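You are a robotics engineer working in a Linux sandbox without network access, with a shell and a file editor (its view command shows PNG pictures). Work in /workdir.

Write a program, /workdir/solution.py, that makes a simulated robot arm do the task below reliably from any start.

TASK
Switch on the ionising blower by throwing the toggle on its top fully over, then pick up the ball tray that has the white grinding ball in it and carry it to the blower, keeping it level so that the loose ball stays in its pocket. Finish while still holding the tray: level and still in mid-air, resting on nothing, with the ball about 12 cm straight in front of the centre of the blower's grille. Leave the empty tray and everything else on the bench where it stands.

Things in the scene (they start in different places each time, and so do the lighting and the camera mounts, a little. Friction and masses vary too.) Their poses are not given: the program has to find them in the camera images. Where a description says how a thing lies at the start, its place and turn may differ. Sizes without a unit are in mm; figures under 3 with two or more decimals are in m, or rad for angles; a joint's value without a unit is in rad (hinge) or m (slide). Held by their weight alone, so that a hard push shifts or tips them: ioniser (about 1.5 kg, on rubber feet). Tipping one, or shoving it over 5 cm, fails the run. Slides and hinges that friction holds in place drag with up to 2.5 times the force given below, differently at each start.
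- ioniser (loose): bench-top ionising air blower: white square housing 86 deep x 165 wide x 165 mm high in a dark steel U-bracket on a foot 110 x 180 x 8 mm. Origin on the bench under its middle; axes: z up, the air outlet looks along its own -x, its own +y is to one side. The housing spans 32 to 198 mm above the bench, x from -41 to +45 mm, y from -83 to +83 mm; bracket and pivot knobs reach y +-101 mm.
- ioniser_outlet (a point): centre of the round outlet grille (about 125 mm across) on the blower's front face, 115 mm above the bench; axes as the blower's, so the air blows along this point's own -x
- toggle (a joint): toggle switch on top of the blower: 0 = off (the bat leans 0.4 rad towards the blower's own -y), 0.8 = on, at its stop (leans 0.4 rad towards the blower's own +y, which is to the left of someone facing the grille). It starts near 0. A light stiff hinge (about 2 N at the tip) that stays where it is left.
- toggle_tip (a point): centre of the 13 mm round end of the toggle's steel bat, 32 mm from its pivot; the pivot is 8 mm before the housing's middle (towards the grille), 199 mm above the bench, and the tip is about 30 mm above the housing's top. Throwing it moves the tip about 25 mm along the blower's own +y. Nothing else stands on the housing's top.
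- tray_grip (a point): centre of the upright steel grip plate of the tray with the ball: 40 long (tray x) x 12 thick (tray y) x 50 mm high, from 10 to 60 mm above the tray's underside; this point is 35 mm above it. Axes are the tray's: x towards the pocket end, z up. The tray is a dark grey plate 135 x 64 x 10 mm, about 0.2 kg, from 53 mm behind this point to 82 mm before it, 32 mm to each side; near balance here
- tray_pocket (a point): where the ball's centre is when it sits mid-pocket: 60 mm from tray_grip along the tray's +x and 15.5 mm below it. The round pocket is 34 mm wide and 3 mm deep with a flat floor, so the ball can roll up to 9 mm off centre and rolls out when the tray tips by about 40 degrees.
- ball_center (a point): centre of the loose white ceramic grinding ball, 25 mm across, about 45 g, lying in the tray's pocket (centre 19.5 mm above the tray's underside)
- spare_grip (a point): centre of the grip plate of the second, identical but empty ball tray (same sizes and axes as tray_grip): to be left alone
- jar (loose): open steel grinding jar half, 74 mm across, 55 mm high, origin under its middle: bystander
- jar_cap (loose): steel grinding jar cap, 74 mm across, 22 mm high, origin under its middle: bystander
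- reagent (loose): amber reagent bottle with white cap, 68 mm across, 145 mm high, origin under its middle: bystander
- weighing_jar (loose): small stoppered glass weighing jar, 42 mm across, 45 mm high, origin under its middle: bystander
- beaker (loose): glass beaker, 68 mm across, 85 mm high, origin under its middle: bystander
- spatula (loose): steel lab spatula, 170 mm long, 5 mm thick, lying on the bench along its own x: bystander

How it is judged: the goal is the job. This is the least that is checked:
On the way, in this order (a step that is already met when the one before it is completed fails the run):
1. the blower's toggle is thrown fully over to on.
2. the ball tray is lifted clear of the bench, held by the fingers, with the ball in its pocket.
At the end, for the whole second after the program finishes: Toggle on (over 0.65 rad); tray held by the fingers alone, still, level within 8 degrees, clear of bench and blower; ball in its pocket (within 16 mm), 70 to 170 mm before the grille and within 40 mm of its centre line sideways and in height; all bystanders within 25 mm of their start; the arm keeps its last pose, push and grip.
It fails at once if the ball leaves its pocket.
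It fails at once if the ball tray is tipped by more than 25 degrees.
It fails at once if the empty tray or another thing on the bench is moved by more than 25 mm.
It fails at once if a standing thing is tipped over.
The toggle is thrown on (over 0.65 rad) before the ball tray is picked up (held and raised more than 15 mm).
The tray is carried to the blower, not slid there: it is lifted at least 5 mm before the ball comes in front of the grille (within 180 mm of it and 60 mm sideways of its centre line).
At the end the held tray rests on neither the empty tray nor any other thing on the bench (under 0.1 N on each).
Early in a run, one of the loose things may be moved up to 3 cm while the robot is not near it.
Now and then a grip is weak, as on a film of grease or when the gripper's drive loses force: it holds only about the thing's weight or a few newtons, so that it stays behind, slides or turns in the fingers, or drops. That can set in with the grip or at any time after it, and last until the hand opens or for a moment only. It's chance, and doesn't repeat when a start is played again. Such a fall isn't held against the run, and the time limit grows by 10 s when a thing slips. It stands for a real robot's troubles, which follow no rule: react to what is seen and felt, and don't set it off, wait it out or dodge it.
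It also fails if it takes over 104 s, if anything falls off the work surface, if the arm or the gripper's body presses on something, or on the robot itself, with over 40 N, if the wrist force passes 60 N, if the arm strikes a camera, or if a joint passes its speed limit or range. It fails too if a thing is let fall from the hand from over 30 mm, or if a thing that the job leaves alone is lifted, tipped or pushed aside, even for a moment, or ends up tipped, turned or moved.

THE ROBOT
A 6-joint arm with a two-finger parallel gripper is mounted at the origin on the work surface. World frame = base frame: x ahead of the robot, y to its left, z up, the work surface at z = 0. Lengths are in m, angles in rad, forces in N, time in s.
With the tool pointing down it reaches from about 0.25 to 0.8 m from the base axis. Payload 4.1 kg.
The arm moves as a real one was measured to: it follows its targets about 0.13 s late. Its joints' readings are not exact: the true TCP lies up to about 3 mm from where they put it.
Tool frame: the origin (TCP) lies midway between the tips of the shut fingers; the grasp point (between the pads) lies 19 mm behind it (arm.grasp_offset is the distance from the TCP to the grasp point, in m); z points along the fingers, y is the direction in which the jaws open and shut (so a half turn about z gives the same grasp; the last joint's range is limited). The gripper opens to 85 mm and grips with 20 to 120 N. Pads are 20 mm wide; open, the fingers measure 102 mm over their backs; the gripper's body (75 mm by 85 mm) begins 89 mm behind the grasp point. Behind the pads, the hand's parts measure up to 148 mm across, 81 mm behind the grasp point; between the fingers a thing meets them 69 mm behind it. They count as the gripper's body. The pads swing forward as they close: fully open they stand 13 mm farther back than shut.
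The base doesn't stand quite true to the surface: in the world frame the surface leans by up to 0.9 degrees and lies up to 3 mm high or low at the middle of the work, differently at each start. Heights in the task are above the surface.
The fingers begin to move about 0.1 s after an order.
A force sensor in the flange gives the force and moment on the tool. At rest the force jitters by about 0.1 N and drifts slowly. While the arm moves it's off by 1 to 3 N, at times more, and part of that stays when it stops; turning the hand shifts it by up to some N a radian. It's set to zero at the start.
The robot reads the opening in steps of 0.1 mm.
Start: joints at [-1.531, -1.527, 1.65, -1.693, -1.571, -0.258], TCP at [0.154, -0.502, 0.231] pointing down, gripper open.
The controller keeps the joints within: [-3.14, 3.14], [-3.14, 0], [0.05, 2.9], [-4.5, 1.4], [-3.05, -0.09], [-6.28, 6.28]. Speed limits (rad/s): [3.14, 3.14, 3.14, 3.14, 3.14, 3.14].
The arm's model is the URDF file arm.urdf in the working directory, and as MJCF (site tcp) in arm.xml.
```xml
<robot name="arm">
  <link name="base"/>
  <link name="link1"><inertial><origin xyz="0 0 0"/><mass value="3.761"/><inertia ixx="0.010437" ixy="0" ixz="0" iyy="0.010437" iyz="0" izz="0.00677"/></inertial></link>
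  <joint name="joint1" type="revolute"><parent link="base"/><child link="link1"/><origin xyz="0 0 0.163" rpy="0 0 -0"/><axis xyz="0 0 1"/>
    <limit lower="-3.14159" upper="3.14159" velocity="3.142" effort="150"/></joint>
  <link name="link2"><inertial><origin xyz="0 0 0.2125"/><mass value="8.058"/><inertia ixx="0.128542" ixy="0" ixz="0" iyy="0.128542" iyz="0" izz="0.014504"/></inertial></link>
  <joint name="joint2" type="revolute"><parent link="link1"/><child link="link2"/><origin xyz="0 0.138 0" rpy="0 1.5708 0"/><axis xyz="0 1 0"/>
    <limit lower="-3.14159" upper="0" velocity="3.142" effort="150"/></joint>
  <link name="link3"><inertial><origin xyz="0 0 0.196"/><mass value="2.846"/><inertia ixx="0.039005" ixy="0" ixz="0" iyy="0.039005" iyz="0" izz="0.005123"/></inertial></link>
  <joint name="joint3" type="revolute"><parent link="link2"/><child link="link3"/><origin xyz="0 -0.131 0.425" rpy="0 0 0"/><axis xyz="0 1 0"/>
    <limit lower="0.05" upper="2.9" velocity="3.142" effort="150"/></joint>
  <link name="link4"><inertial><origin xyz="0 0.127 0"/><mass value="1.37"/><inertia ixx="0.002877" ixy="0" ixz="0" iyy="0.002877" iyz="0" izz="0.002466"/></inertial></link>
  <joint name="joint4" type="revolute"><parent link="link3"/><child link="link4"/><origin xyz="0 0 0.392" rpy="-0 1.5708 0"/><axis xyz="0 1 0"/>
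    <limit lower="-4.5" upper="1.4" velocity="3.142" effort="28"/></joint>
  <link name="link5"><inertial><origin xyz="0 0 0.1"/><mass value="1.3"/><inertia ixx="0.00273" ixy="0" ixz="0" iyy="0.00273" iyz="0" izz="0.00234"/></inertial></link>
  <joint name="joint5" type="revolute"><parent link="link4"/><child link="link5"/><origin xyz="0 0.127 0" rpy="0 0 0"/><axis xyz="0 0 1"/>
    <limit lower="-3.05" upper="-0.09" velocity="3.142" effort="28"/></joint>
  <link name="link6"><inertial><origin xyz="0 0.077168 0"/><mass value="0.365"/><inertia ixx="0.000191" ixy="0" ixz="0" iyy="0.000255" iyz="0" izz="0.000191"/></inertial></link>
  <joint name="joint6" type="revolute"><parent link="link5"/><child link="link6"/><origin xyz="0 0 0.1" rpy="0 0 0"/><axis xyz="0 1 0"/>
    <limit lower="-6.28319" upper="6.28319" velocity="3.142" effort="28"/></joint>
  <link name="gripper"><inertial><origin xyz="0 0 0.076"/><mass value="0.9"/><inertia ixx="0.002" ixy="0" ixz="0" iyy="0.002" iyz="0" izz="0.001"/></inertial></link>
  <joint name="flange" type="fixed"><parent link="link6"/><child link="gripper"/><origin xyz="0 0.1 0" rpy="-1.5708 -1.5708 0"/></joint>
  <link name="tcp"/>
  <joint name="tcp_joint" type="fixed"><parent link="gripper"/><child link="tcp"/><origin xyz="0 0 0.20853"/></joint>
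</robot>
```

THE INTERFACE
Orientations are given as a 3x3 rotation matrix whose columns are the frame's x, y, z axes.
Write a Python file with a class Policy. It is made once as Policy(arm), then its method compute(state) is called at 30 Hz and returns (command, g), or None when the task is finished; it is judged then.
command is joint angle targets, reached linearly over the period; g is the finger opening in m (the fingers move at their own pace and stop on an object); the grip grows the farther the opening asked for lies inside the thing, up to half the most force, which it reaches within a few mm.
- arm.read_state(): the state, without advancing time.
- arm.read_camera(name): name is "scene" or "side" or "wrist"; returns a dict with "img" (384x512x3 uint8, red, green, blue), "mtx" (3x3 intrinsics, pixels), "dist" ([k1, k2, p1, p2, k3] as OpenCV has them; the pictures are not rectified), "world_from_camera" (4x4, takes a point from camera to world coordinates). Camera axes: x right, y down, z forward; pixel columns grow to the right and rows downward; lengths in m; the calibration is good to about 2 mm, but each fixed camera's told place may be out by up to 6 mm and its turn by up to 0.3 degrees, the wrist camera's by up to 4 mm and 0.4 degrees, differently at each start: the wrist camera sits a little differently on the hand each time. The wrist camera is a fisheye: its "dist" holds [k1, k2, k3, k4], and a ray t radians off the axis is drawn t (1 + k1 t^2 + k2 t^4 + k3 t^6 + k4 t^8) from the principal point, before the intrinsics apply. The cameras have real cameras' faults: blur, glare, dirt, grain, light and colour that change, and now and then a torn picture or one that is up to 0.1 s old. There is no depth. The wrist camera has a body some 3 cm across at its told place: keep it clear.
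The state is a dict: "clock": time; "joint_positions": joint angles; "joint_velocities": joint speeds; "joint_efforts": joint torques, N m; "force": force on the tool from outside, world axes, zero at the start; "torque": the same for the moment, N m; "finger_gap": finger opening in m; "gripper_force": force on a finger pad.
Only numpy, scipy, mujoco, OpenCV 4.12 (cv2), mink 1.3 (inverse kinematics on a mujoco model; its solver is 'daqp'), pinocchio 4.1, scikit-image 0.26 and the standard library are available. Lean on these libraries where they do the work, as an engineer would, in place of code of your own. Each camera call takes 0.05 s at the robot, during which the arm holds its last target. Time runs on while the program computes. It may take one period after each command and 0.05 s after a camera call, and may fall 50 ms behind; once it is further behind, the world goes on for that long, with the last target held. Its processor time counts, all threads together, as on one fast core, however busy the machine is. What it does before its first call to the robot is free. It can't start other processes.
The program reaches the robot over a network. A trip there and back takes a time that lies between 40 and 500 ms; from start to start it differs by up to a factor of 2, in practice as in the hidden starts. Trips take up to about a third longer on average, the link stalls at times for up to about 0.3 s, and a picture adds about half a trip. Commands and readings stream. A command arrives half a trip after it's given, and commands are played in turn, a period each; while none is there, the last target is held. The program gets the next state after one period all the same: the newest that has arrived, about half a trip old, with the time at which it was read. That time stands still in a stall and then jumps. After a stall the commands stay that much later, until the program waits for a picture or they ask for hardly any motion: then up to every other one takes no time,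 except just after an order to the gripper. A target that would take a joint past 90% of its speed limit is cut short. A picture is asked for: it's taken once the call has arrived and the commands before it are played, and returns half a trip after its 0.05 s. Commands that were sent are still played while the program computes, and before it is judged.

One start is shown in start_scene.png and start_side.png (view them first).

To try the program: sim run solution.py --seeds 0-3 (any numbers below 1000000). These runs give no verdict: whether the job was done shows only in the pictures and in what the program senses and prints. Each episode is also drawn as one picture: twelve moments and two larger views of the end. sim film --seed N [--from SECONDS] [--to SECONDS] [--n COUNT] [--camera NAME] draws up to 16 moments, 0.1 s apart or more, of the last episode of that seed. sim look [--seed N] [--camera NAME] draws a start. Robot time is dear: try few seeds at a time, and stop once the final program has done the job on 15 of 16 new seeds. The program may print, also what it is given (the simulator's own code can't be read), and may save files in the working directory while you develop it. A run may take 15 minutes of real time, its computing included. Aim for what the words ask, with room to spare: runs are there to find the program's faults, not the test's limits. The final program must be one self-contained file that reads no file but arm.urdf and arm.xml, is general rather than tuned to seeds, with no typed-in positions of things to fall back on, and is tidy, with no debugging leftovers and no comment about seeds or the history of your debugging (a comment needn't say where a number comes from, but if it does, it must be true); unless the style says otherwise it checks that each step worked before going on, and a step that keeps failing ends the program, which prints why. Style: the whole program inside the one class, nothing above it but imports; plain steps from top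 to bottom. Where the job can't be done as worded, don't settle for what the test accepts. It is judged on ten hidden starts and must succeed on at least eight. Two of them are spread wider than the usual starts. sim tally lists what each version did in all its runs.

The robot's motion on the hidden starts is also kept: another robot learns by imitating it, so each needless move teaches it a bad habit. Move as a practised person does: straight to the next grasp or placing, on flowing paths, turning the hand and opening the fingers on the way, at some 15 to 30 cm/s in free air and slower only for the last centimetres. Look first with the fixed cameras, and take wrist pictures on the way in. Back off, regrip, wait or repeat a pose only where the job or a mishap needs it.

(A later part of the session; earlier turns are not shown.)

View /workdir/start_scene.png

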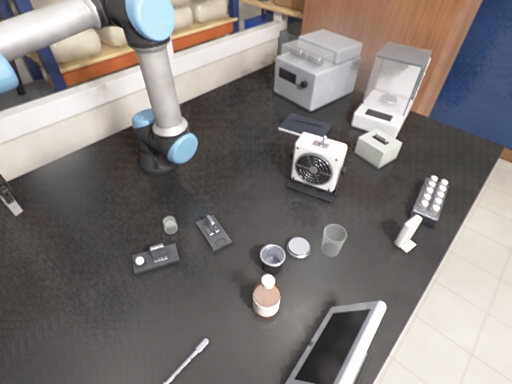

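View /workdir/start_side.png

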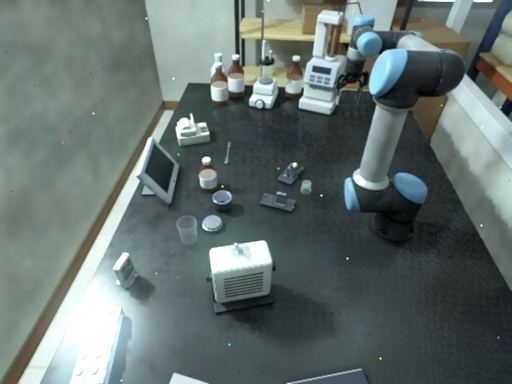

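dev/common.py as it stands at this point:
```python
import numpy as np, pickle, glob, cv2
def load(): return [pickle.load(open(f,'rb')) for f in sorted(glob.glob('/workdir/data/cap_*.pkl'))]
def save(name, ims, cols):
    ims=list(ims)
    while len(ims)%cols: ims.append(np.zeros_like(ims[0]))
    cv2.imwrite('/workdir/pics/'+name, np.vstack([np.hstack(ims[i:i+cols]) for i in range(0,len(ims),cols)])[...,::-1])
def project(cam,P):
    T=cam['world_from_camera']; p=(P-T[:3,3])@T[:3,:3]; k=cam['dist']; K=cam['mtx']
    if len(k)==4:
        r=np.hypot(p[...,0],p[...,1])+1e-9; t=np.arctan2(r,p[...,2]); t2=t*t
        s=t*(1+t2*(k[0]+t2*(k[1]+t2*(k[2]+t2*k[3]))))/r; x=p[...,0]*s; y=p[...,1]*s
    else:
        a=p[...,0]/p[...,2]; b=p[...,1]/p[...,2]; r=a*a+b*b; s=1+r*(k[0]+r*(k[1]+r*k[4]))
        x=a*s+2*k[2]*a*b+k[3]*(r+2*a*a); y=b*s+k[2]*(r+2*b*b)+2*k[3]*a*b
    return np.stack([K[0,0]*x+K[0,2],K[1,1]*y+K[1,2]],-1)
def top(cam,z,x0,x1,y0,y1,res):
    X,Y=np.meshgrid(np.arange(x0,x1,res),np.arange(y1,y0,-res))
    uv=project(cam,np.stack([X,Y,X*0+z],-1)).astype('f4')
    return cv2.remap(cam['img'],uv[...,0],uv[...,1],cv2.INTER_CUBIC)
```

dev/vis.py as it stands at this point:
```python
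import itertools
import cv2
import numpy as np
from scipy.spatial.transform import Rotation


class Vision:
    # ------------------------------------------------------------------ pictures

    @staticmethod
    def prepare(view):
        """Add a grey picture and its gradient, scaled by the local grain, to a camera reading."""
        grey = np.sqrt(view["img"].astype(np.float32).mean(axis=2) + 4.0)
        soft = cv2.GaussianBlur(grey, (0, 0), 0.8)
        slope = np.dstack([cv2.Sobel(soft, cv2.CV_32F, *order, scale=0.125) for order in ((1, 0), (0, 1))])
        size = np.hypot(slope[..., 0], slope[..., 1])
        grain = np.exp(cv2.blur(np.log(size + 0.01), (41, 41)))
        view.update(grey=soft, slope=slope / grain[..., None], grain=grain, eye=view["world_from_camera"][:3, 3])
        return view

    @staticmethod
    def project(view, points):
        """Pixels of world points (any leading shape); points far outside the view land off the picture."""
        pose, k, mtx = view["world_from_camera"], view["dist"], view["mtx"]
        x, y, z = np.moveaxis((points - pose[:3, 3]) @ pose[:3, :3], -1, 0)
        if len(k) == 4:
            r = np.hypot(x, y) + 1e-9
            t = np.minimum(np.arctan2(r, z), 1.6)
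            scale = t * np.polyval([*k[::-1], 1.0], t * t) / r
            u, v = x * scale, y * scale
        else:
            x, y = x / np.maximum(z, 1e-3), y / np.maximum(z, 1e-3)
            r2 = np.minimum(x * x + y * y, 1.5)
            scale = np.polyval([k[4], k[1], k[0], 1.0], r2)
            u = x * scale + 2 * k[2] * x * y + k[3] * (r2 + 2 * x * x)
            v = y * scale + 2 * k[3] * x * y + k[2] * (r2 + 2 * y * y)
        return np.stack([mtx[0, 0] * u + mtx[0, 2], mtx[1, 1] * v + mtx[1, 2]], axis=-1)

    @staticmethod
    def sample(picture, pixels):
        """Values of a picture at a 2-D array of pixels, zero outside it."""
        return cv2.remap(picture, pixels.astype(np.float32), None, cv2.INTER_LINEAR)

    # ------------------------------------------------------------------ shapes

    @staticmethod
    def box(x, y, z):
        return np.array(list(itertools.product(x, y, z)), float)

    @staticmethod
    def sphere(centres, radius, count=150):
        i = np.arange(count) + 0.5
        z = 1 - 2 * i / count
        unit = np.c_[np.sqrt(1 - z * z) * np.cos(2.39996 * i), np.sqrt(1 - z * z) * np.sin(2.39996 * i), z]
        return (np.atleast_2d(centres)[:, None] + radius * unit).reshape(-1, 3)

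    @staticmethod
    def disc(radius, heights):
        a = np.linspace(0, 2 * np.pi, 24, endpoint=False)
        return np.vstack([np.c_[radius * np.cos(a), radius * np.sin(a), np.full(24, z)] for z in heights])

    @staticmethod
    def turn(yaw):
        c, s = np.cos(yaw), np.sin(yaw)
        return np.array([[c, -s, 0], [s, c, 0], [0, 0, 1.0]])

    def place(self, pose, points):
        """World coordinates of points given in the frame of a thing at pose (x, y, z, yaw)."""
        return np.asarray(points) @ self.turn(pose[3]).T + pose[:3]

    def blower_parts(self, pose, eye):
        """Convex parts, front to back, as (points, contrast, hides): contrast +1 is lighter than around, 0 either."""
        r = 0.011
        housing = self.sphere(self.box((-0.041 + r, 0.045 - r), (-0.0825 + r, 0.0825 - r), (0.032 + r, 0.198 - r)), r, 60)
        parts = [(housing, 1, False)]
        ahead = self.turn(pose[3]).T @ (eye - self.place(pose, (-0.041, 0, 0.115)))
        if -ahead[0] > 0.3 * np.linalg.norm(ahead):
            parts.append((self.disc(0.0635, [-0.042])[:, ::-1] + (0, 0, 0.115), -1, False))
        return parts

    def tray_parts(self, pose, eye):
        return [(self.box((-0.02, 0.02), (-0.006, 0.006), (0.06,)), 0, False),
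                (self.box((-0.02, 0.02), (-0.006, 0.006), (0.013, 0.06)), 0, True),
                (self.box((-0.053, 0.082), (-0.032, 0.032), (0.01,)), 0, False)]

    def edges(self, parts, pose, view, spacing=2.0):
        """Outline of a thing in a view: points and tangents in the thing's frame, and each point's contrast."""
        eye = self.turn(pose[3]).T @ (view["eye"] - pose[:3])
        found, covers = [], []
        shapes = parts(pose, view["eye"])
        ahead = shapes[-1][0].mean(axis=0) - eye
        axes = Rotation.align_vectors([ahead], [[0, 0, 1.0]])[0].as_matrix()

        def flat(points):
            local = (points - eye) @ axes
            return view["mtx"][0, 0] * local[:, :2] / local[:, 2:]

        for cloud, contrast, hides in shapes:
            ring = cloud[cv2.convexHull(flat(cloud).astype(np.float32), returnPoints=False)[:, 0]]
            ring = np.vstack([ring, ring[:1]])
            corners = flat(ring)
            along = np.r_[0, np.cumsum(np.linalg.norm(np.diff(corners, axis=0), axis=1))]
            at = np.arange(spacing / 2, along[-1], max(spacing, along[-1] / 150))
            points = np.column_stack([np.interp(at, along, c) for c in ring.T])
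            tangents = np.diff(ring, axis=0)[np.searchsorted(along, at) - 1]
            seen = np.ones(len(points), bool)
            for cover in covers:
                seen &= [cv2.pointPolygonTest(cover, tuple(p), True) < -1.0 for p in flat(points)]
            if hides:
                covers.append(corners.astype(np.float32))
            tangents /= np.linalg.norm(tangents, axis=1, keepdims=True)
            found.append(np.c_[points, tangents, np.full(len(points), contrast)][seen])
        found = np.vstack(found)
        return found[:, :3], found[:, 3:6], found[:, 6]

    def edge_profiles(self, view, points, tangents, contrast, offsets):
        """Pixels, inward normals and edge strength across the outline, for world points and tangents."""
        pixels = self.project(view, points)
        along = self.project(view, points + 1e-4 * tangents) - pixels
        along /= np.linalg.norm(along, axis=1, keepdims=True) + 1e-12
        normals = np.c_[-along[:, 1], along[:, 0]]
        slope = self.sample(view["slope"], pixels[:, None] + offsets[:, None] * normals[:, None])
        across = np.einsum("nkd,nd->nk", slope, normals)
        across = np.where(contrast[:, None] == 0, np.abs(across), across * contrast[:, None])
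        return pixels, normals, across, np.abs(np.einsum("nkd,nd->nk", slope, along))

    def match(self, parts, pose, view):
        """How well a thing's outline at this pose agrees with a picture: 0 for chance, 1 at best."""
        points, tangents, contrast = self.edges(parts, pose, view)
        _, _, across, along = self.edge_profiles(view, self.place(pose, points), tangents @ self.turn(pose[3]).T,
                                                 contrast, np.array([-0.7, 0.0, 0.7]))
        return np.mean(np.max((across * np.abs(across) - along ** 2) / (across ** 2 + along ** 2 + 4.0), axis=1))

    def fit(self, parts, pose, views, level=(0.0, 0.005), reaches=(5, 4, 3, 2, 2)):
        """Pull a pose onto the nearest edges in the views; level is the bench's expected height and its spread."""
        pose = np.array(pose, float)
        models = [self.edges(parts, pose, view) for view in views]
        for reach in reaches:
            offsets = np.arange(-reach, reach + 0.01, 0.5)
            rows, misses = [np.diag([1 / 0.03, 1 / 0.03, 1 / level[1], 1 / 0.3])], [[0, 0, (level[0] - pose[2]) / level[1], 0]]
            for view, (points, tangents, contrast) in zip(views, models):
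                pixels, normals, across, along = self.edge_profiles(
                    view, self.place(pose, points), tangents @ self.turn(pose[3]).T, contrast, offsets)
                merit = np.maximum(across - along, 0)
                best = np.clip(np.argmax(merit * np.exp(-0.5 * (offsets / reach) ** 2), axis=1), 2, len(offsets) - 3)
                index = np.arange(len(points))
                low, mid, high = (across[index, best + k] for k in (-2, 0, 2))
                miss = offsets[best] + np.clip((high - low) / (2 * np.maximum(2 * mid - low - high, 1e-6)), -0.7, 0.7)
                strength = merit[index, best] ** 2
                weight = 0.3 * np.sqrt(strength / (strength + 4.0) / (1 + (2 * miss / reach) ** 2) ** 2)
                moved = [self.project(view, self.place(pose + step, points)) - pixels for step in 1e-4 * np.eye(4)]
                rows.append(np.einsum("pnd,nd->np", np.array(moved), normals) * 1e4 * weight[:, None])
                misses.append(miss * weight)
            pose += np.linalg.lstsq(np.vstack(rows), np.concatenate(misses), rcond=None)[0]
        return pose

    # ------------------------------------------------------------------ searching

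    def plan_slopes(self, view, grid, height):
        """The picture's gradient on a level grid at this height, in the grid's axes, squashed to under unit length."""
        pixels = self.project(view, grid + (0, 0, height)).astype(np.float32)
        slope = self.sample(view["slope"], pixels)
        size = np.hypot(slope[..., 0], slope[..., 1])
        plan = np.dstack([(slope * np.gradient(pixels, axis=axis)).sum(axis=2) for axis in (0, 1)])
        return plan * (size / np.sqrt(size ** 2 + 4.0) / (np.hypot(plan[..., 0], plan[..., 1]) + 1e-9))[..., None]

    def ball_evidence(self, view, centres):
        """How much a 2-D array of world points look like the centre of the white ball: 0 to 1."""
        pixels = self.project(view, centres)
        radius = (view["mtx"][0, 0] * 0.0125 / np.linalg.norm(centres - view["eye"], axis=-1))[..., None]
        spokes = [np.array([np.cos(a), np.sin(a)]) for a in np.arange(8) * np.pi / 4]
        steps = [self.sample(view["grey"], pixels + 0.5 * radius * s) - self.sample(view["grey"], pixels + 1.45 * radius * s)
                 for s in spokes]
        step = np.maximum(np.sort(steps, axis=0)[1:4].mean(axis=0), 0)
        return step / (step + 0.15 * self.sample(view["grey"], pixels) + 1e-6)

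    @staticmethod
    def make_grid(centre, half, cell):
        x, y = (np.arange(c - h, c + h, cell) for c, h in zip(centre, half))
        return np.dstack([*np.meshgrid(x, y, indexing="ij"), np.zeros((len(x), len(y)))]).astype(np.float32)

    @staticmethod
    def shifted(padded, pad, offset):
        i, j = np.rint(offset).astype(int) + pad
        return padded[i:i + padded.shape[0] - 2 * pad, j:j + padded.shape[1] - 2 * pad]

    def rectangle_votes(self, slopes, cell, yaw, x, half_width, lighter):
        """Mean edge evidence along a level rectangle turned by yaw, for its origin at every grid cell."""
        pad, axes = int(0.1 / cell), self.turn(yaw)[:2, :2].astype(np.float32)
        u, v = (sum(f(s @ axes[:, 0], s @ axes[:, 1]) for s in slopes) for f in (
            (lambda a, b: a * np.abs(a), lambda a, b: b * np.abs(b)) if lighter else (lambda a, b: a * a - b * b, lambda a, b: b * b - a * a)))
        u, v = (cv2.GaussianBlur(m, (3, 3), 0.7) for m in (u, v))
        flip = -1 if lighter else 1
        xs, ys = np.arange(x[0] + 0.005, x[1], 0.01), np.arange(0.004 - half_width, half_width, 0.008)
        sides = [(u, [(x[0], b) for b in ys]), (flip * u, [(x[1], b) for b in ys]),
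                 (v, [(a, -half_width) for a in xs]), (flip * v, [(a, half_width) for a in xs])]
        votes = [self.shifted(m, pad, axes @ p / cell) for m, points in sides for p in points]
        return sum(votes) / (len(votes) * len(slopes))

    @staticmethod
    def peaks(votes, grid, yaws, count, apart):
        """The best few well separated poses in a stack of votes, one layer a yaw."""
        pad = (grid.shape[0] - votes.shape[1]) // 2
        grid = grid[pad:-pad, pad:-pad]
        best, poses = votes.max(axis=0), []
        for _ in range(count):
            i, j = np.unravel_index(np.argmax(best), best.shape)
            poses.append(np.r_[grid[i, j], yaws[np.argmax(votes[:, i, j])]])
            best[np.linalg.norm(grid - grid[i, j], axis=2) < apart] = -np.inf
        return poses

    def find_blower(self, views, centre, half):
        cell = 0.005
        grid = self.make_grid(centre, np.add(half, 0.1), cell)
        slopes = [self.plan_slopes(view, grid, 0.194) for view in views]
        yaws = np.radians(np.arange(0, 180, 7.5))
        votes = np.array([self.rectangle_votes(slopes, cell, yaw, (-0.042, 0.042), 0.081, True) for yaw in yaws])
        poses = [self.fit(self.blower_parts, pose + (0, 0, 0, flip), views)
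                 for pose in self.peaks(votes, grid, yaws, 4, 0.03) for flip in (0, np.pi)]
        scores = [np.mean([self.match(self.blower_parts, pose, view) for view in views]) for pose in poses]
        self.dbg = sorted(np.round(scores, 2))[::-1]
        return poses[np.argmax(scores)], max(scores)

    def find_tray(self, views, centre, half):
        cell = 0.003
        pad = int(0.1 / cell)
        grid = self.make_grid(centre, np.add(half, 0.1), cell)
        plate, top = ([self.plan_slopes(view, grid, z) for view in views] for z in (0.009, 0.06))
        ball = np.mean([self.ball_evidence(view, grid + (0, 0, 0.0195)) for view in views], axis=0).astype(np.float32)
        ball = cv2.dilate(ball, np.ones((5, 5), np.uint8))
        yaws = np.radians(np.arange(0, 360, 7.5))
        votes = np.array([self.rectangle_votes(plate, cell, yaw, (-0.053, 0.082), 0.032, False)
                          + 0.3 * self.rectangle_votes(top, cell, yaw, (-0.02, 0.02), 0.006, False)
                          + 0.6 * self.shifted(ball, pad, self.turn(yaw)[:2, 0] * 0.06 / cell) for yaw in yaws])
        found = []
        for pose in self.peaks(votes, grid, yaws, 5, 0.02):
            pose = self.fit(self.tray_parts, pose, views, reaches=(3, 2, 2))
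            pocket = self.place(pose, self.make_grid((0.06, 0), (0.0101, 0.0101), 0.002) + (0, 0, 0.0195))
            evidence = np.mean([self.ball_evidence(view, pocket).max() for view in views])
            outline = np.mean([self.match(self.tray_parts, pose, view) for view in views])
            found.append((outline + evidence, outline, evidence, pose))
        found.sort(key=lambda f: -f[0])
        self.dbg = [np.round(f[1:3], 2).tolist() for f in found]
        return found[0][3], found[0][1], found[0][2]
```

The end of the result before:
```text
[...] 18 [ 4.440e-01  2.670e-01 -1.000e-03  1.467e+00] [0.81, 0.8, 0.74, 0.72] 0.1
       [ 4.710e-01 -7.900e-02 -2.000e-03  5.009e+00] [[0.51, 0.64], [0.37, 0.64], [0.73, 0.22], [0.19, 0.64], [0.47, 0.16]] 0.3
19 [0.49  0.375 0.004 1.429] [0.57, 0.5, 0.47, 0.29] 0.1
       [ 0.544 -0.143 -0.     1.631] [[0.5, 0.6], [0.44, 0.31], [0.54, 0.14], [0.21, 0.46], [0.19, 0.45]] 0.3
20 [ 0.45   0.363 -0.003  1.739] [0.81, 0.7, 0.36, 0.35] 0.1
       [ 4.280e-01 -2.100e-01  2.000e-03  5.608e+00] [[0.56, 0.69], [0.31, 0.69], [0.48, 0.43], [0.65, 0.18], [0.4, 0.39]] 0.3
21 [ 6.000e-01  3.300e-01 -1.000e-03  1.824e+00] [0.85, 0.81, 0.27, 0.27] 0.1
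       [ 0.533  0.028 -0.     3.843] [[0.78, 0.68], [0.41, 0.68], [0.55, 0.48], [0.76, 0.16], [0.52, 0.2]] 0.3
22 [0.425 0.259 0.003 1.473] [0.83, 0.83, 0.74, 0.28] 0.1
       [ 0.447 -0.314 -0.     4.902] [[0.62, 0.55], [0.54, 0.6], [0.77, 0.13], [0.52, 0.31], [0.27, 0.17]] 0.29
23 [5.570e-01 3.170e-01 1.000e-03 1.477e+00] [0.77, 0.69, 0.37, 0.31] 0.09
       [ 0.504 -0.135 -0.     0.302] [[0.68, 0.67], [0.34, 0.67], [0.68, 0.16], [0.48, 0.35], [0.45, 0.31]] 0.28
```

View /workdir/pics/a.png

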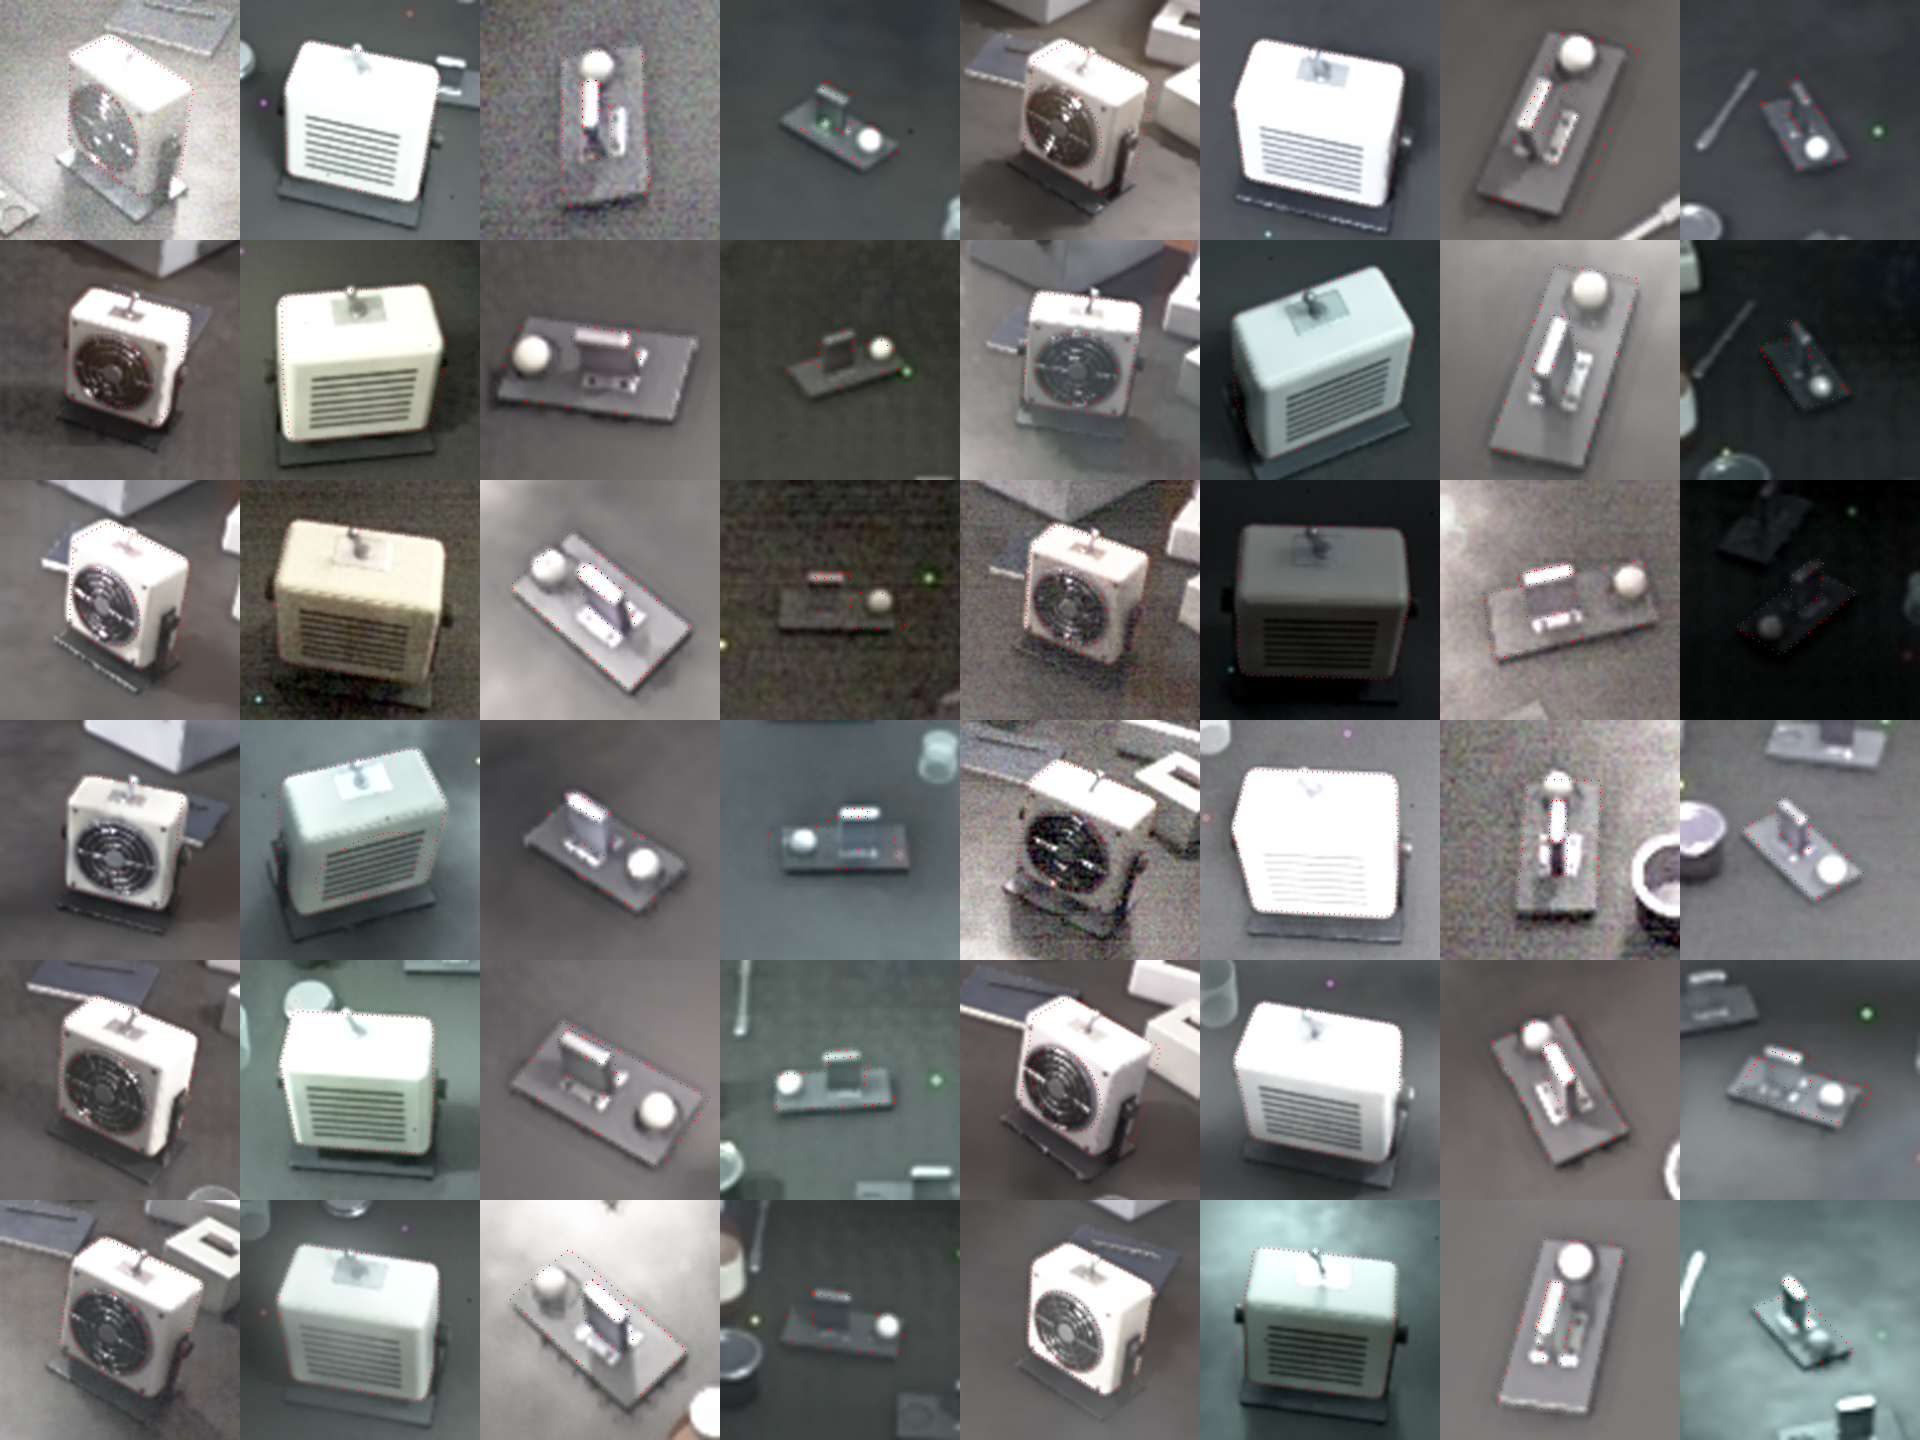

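```bash
cd /workdir/dev; cat > t2.py <<'E'
from common import *
from vis import Vision
import mujoco
np.set_printoptions(suppress=True,precision=4,linewidth=150)
m=mujoco.MjModel.from_xml_path('../arm.xml'); dd=mujoco.MjData(m)
V=Vision(); D=load(); acc=[[],[],[],[]]
for i,d in enumerate(D):
    dd.qpos[:]=d['state']['joint_positions']; mujoco.mj_forward(m,dd)
    T=np.eye(4); T[:3,:3]=dd.site_xmat[0].reshape(3,3); T[:3,3]=dd.site_xpos[0]
    C=np.linalg.inv(T)@d['wrist0']['world_from_camera']
    if i<4: print(C[:3].ravel(), d['wrist0']['mtx'].ravel()[[0,2,4,5]])
    if i==0: print(T)
    vs=[V.prepare(d[c+'0']) for c in('scene','side')]
    b,s=V.find_blower(vs,(0.48,0),(0.33,0.6))
    if b[3]>3: continue
    A,B=np.meshgrid(np.arange(-.11,.11,.0005),np.arange(.11,-.11,-.0005))
    for k,(v,P) in enumerate([(vs[0],np.dstack([A*0-.041,-A,B+.115])),(vs[1],np.dstack([A*0+.045,A,B+.115])),(vs[1],np.dstack([B,-A,A*0+.198])),(vs[0],np.dstack([B,-A,A*0+.198]))]):
        acc[k].append(V.sample(v['img'],V.project(v,V.place(b,P))))
save('a.png',[np.mean(a,0).astype('u1') for a in acc],4)
save('b.png',[d['wrist0']['img'] for d in D[:12]],4)
E
python t2.py
```

View /workdir/pics/a.png

View /workdir/pics/b.png

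```text
[-0.0006 -0.9659 -0.259   0.0777  1.     -0.0006  0.      0.0136 -0.0002 -0.259   0.9659 -0.1913] [240.3232 260.1208 240.4128 197.1768]
[[ 0.2934 -0.956  -0.      0.154 ]
 [-0.956  -0.2934  0.0001 -0.5019]
 [-0.0001 -0.     -1.      0.2311]
 [ 0.      0.      0.      1.    ]]
[-0.0006 -0.9659 -0.259   0.0777  1.     -0.0006  0.      0.0137 -0.0002 -0.259   0.9659 -0.1913] [240.3232 260.1208 240.4128 197.1768]
[-0.0006 -0.9659 -0.259   0.0777  1.     -0.0006  0.      0.0136 -0.0002 -0.259   0.9659 -0.1913] [240.3232 260.1208 240.4128 197.1768]
[-0.0006 -0.9659 -0.259   0.0777  1.     -0.0006  0.      0.0137 -0.0002 -0.259   0.9659 -0.1913] [240.3232 260.1208 240.4128 197.1768]
```

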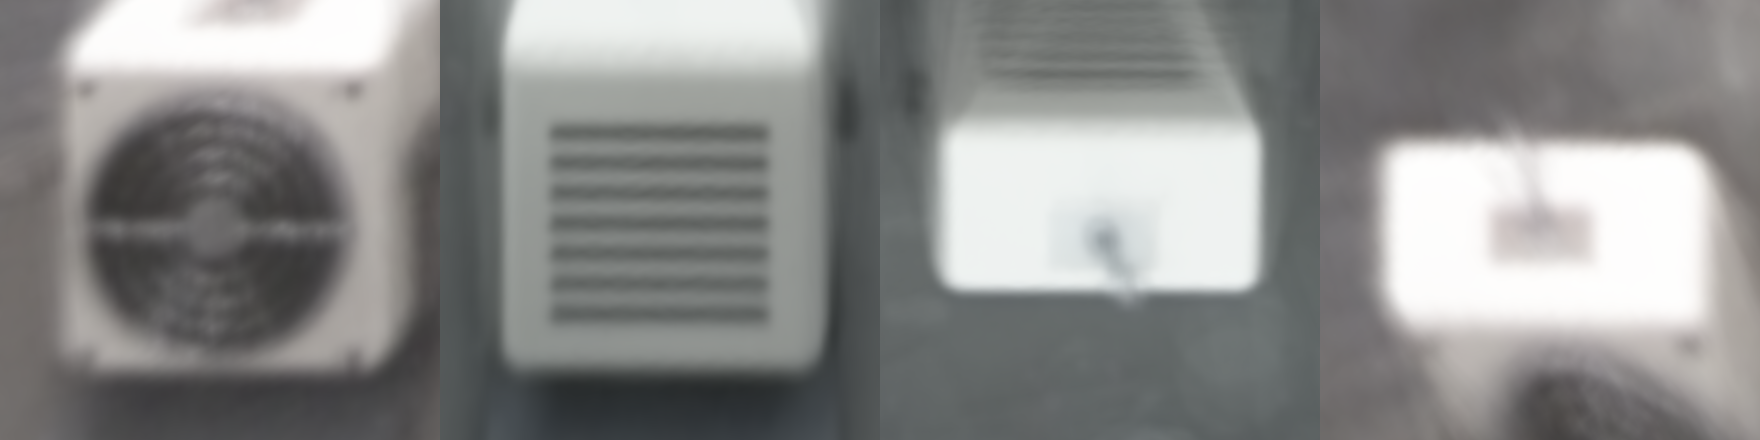

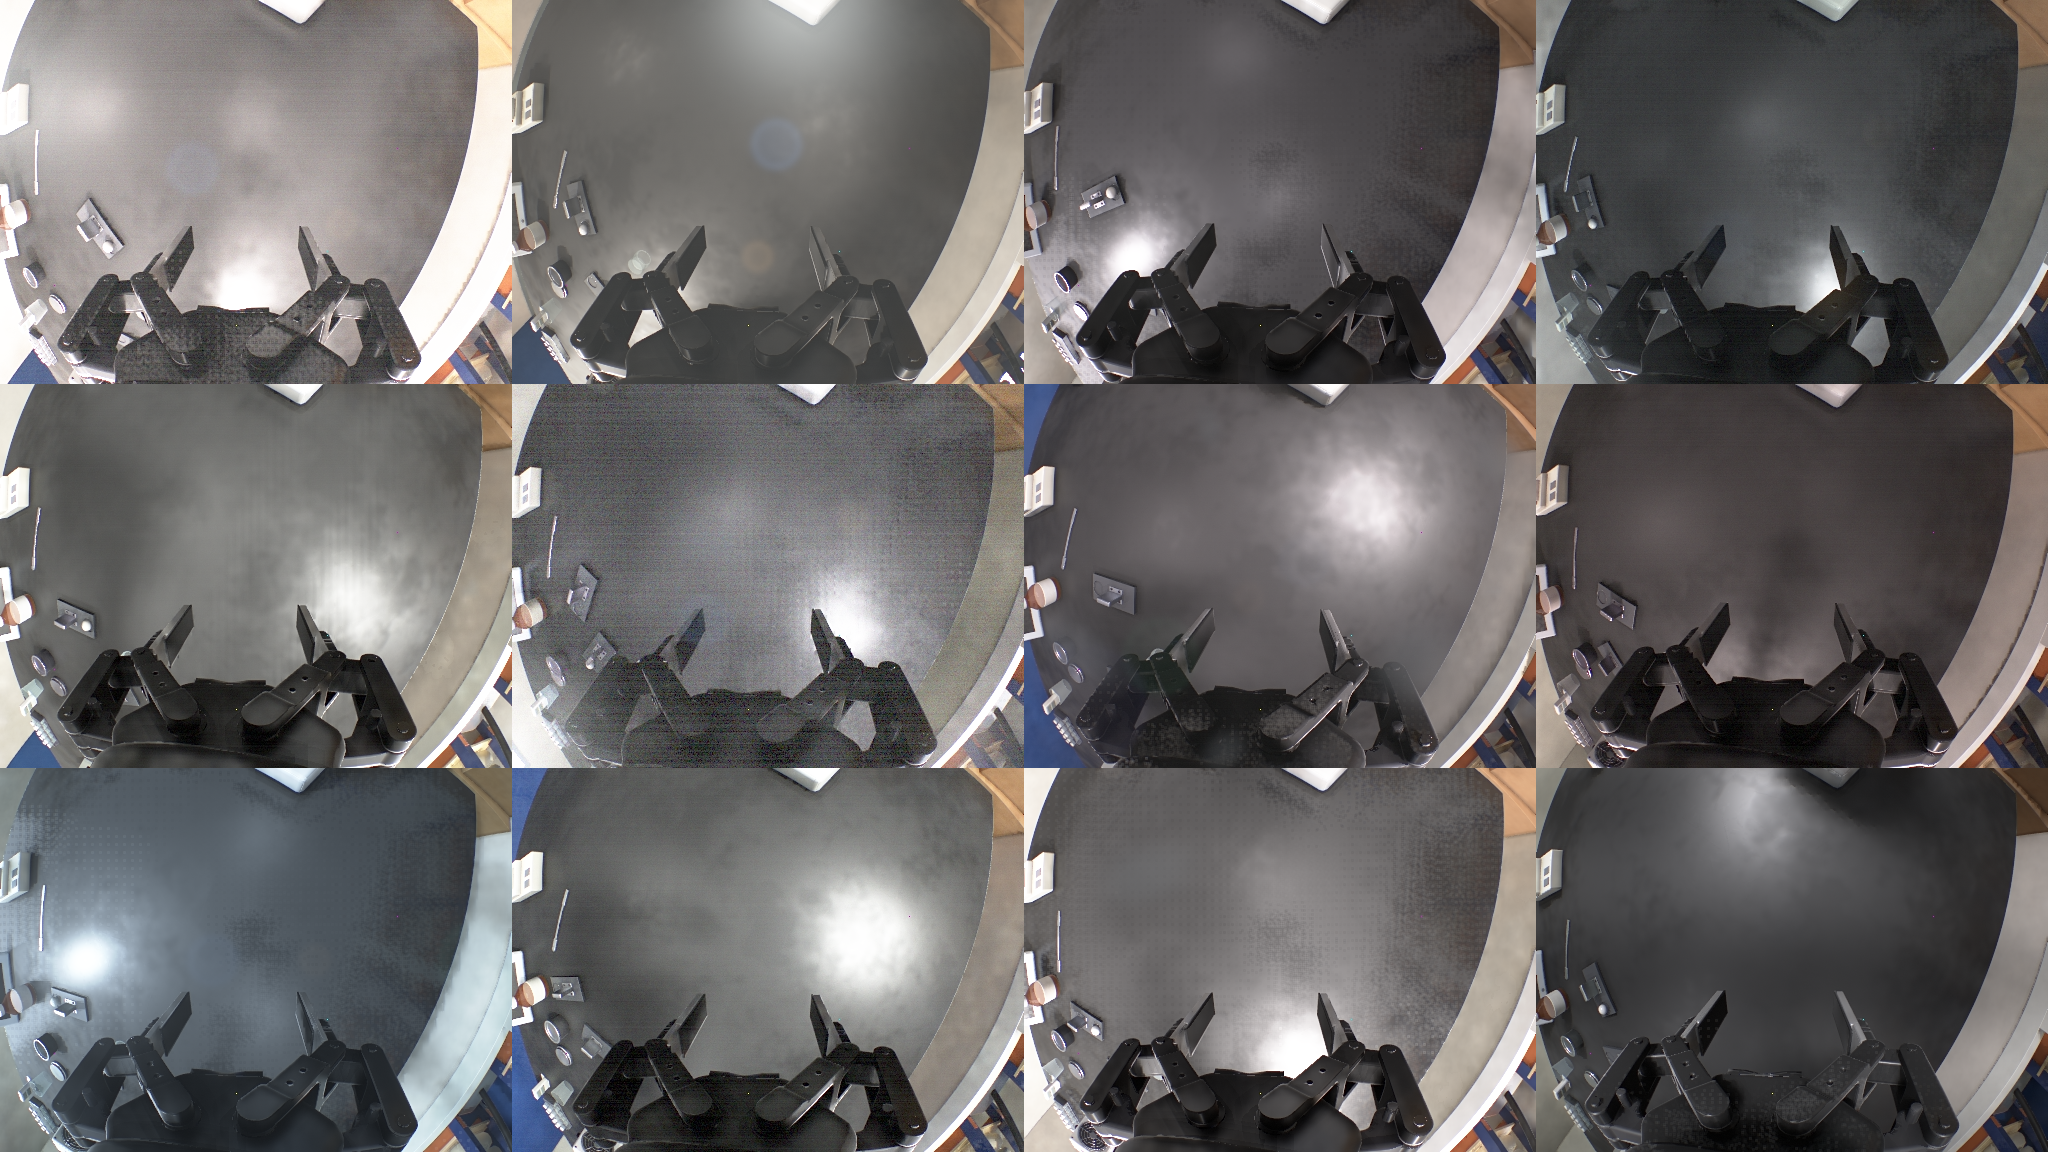

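```bash
cd /workdir/dev; cat > mot.py <<'E'
    def setup(self, arm):
        self.arm = arm
        model = mujoco.MjModel.from_xml_path("arm.xml")
        self.kinematics = mink.Configuration(model)
        self.task = mink.FrameTask("tcp", "site", 1.0, 1.0)

    def tool(self, joints):
        self.kinematics.update(np.array(joints))
        return self.kinematics.get_transform_frame_to_world("tcp", "site").as_matrix()

    def command(self, target):
        self.target = np.array(target)
        frame = np.eye(4)
        frame[:3, :3], frame[:3, 3] = self.turn(target[3]) @ np.diag([1.0, -1, -1]), target[:3]
        self.task.set_target(mink.SE3.from_matrix(frame))
        self.kinematics.update(self.joints)
        for _ in range(2):
            self.kinematics.integrate_inplace(mink.solve_ik(self.kinematics, [self.task], 1.0, "daqp", 1e-6), 1.0)
        self.joints = self.kinematics.q.copy()
        return self.joints, self.opening

    def go(self, goal, T):
        a = self.target.copy(); n=int(T*30)
        for i in range(1,n+1):
            u=i/n
            yield self.command(a+(np.array(goal)-a)*u**3*(10-15*u+6*u*u))
    def hold(self,T):
        for i in range(int(T*30)): yield self.joints,self.opening
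    def snap(self,name,cam='wrist'):
        v=self.arm.read_camera(cam); self.log['pics'].append((name,dict(v),self.arm.read_state(),self.target.copy())); return self.prepare(v)
    def __init__(self,arm):
        self.setup(arm); self.steps=self.run(); self.log={'pics':[],'tr':[]}
    def compute(self,state):
        self.state=state
        c=next(self.steps,None)
        if c is None: pickle.dump(self.log,open('data/run_%d.pkl'%time.time_ns(),'wb'))
        else: self.log['tr'].append((state,self.target.copy(),self.opening))
        return c
E
cat > run1.py <<'E'
    def run(self):
        self.joints=self.state['joint_positions']; T=self.tool(self.joints); self.target=np.r_[T[:3,3],np.arctan2(T[1,0],T[0,0])]; self.opening=0.085
        vs=[self.snap(c,c) for c in ('scene','side')]
        b,_=self.find_blower(vs,(0.48,0),(0.33,0.6)); p,*_=self.find_tray(vs,(0.48,0),(0.33,0.6))
        self.log['b']=b; self.log['p']=p
        self.opening=0
        yield from self.go(np.r_[self.place(b,(-0.008,-0.045,0.27)),b[3]-np.pi],3.5); yield from self.hold(0.3); self.snap('hover')
        yield from self.go(np.r_[self.place(b,(-0.008,-0.045,0.22)),b[3]-np.pi],1); yield from self.hold(0.3); self.snap('low')
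        yield from self.go(np.r_[self.place(b,(-0.008,-0.045,0.27)),b[3]-np.pi],0.7)
        h=self.target[3]; h+=(p[3]-h+np.pi/2)%np.pi-np.pi/2
        self.opening=0.045
        yield from self.go(np.r_[self.place(p,(0,0,0.25)),h],2.5)
        yield from self.go(np.r_[self.place(p,(0,0,0.11)),h],1); yield from self.hold(0.3); self.snap('tray')
E
(echo "import mujoco, mink, pickle, time"; sed 's/class Vision/class Policy/' vis.py; cat mot.py run1.py) > p1.py; cd ..; time sim run dev/p1.py --seeds 0-3; cd dev; cat >> common.py <<'E'
def runs(): return [pickle.load(open(f,'rb')) for f in sorted(glob.glob('/workdir/data/run_*.pkl'))]
np.set_printoptions(suppress=True,precision=4,linewidth=170)
E
python -c "
from common import *
R=runs()
save('a.png',[r['pics'][k][1]['img'] for k in (2,3,4) for r in R],4)"
```

View /workdir/pics/a.png

```text
seed 0: ran (13.27 s, 0.45 s of it while the program computed)
  peaks (forces smoothed over 0.04 s; joint_speed as a share of its limit): {'wrist_N': 1.59, 'joint_speed': 0.51}
seed 1: ran (13.82 s, 0.44 s of it while the program computed)
  peaks (forces smoothed over 0.04 s; joint_speed as a share of its limit): {'wrist_N': 1.39, 'joint_speed': 0.58}
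seed 2: ran (13.25 s, 0.44 s of it while the program computed)
  peaks (forces smoothed over 0.04 s; joint_speed as a share of its limit): {'wrist_N': 3.15, 'joint_speed': 0.56}
seed 3: ran (13.47 s, 0.44 s of it while the program computed)
  peaks (forces smoothed over 0.04 s; joint_speed as a share of its limit): {'wrist_N': 1.42, 'joint_speed': 0.52}
seed 0 drawn, picture: /workdir/pics/film_28_0.png
seed 1 drawn, picture: /workdir/pics/film_28_1.png
seed 2 drawn, picture: /workdir/pics/film_28_2.png
seed 3 drawn, picture: /workdir/pics/film_28_3.png
4 run

real	0m14.930s
user	0m0.023s
sys	0m0.011s
```

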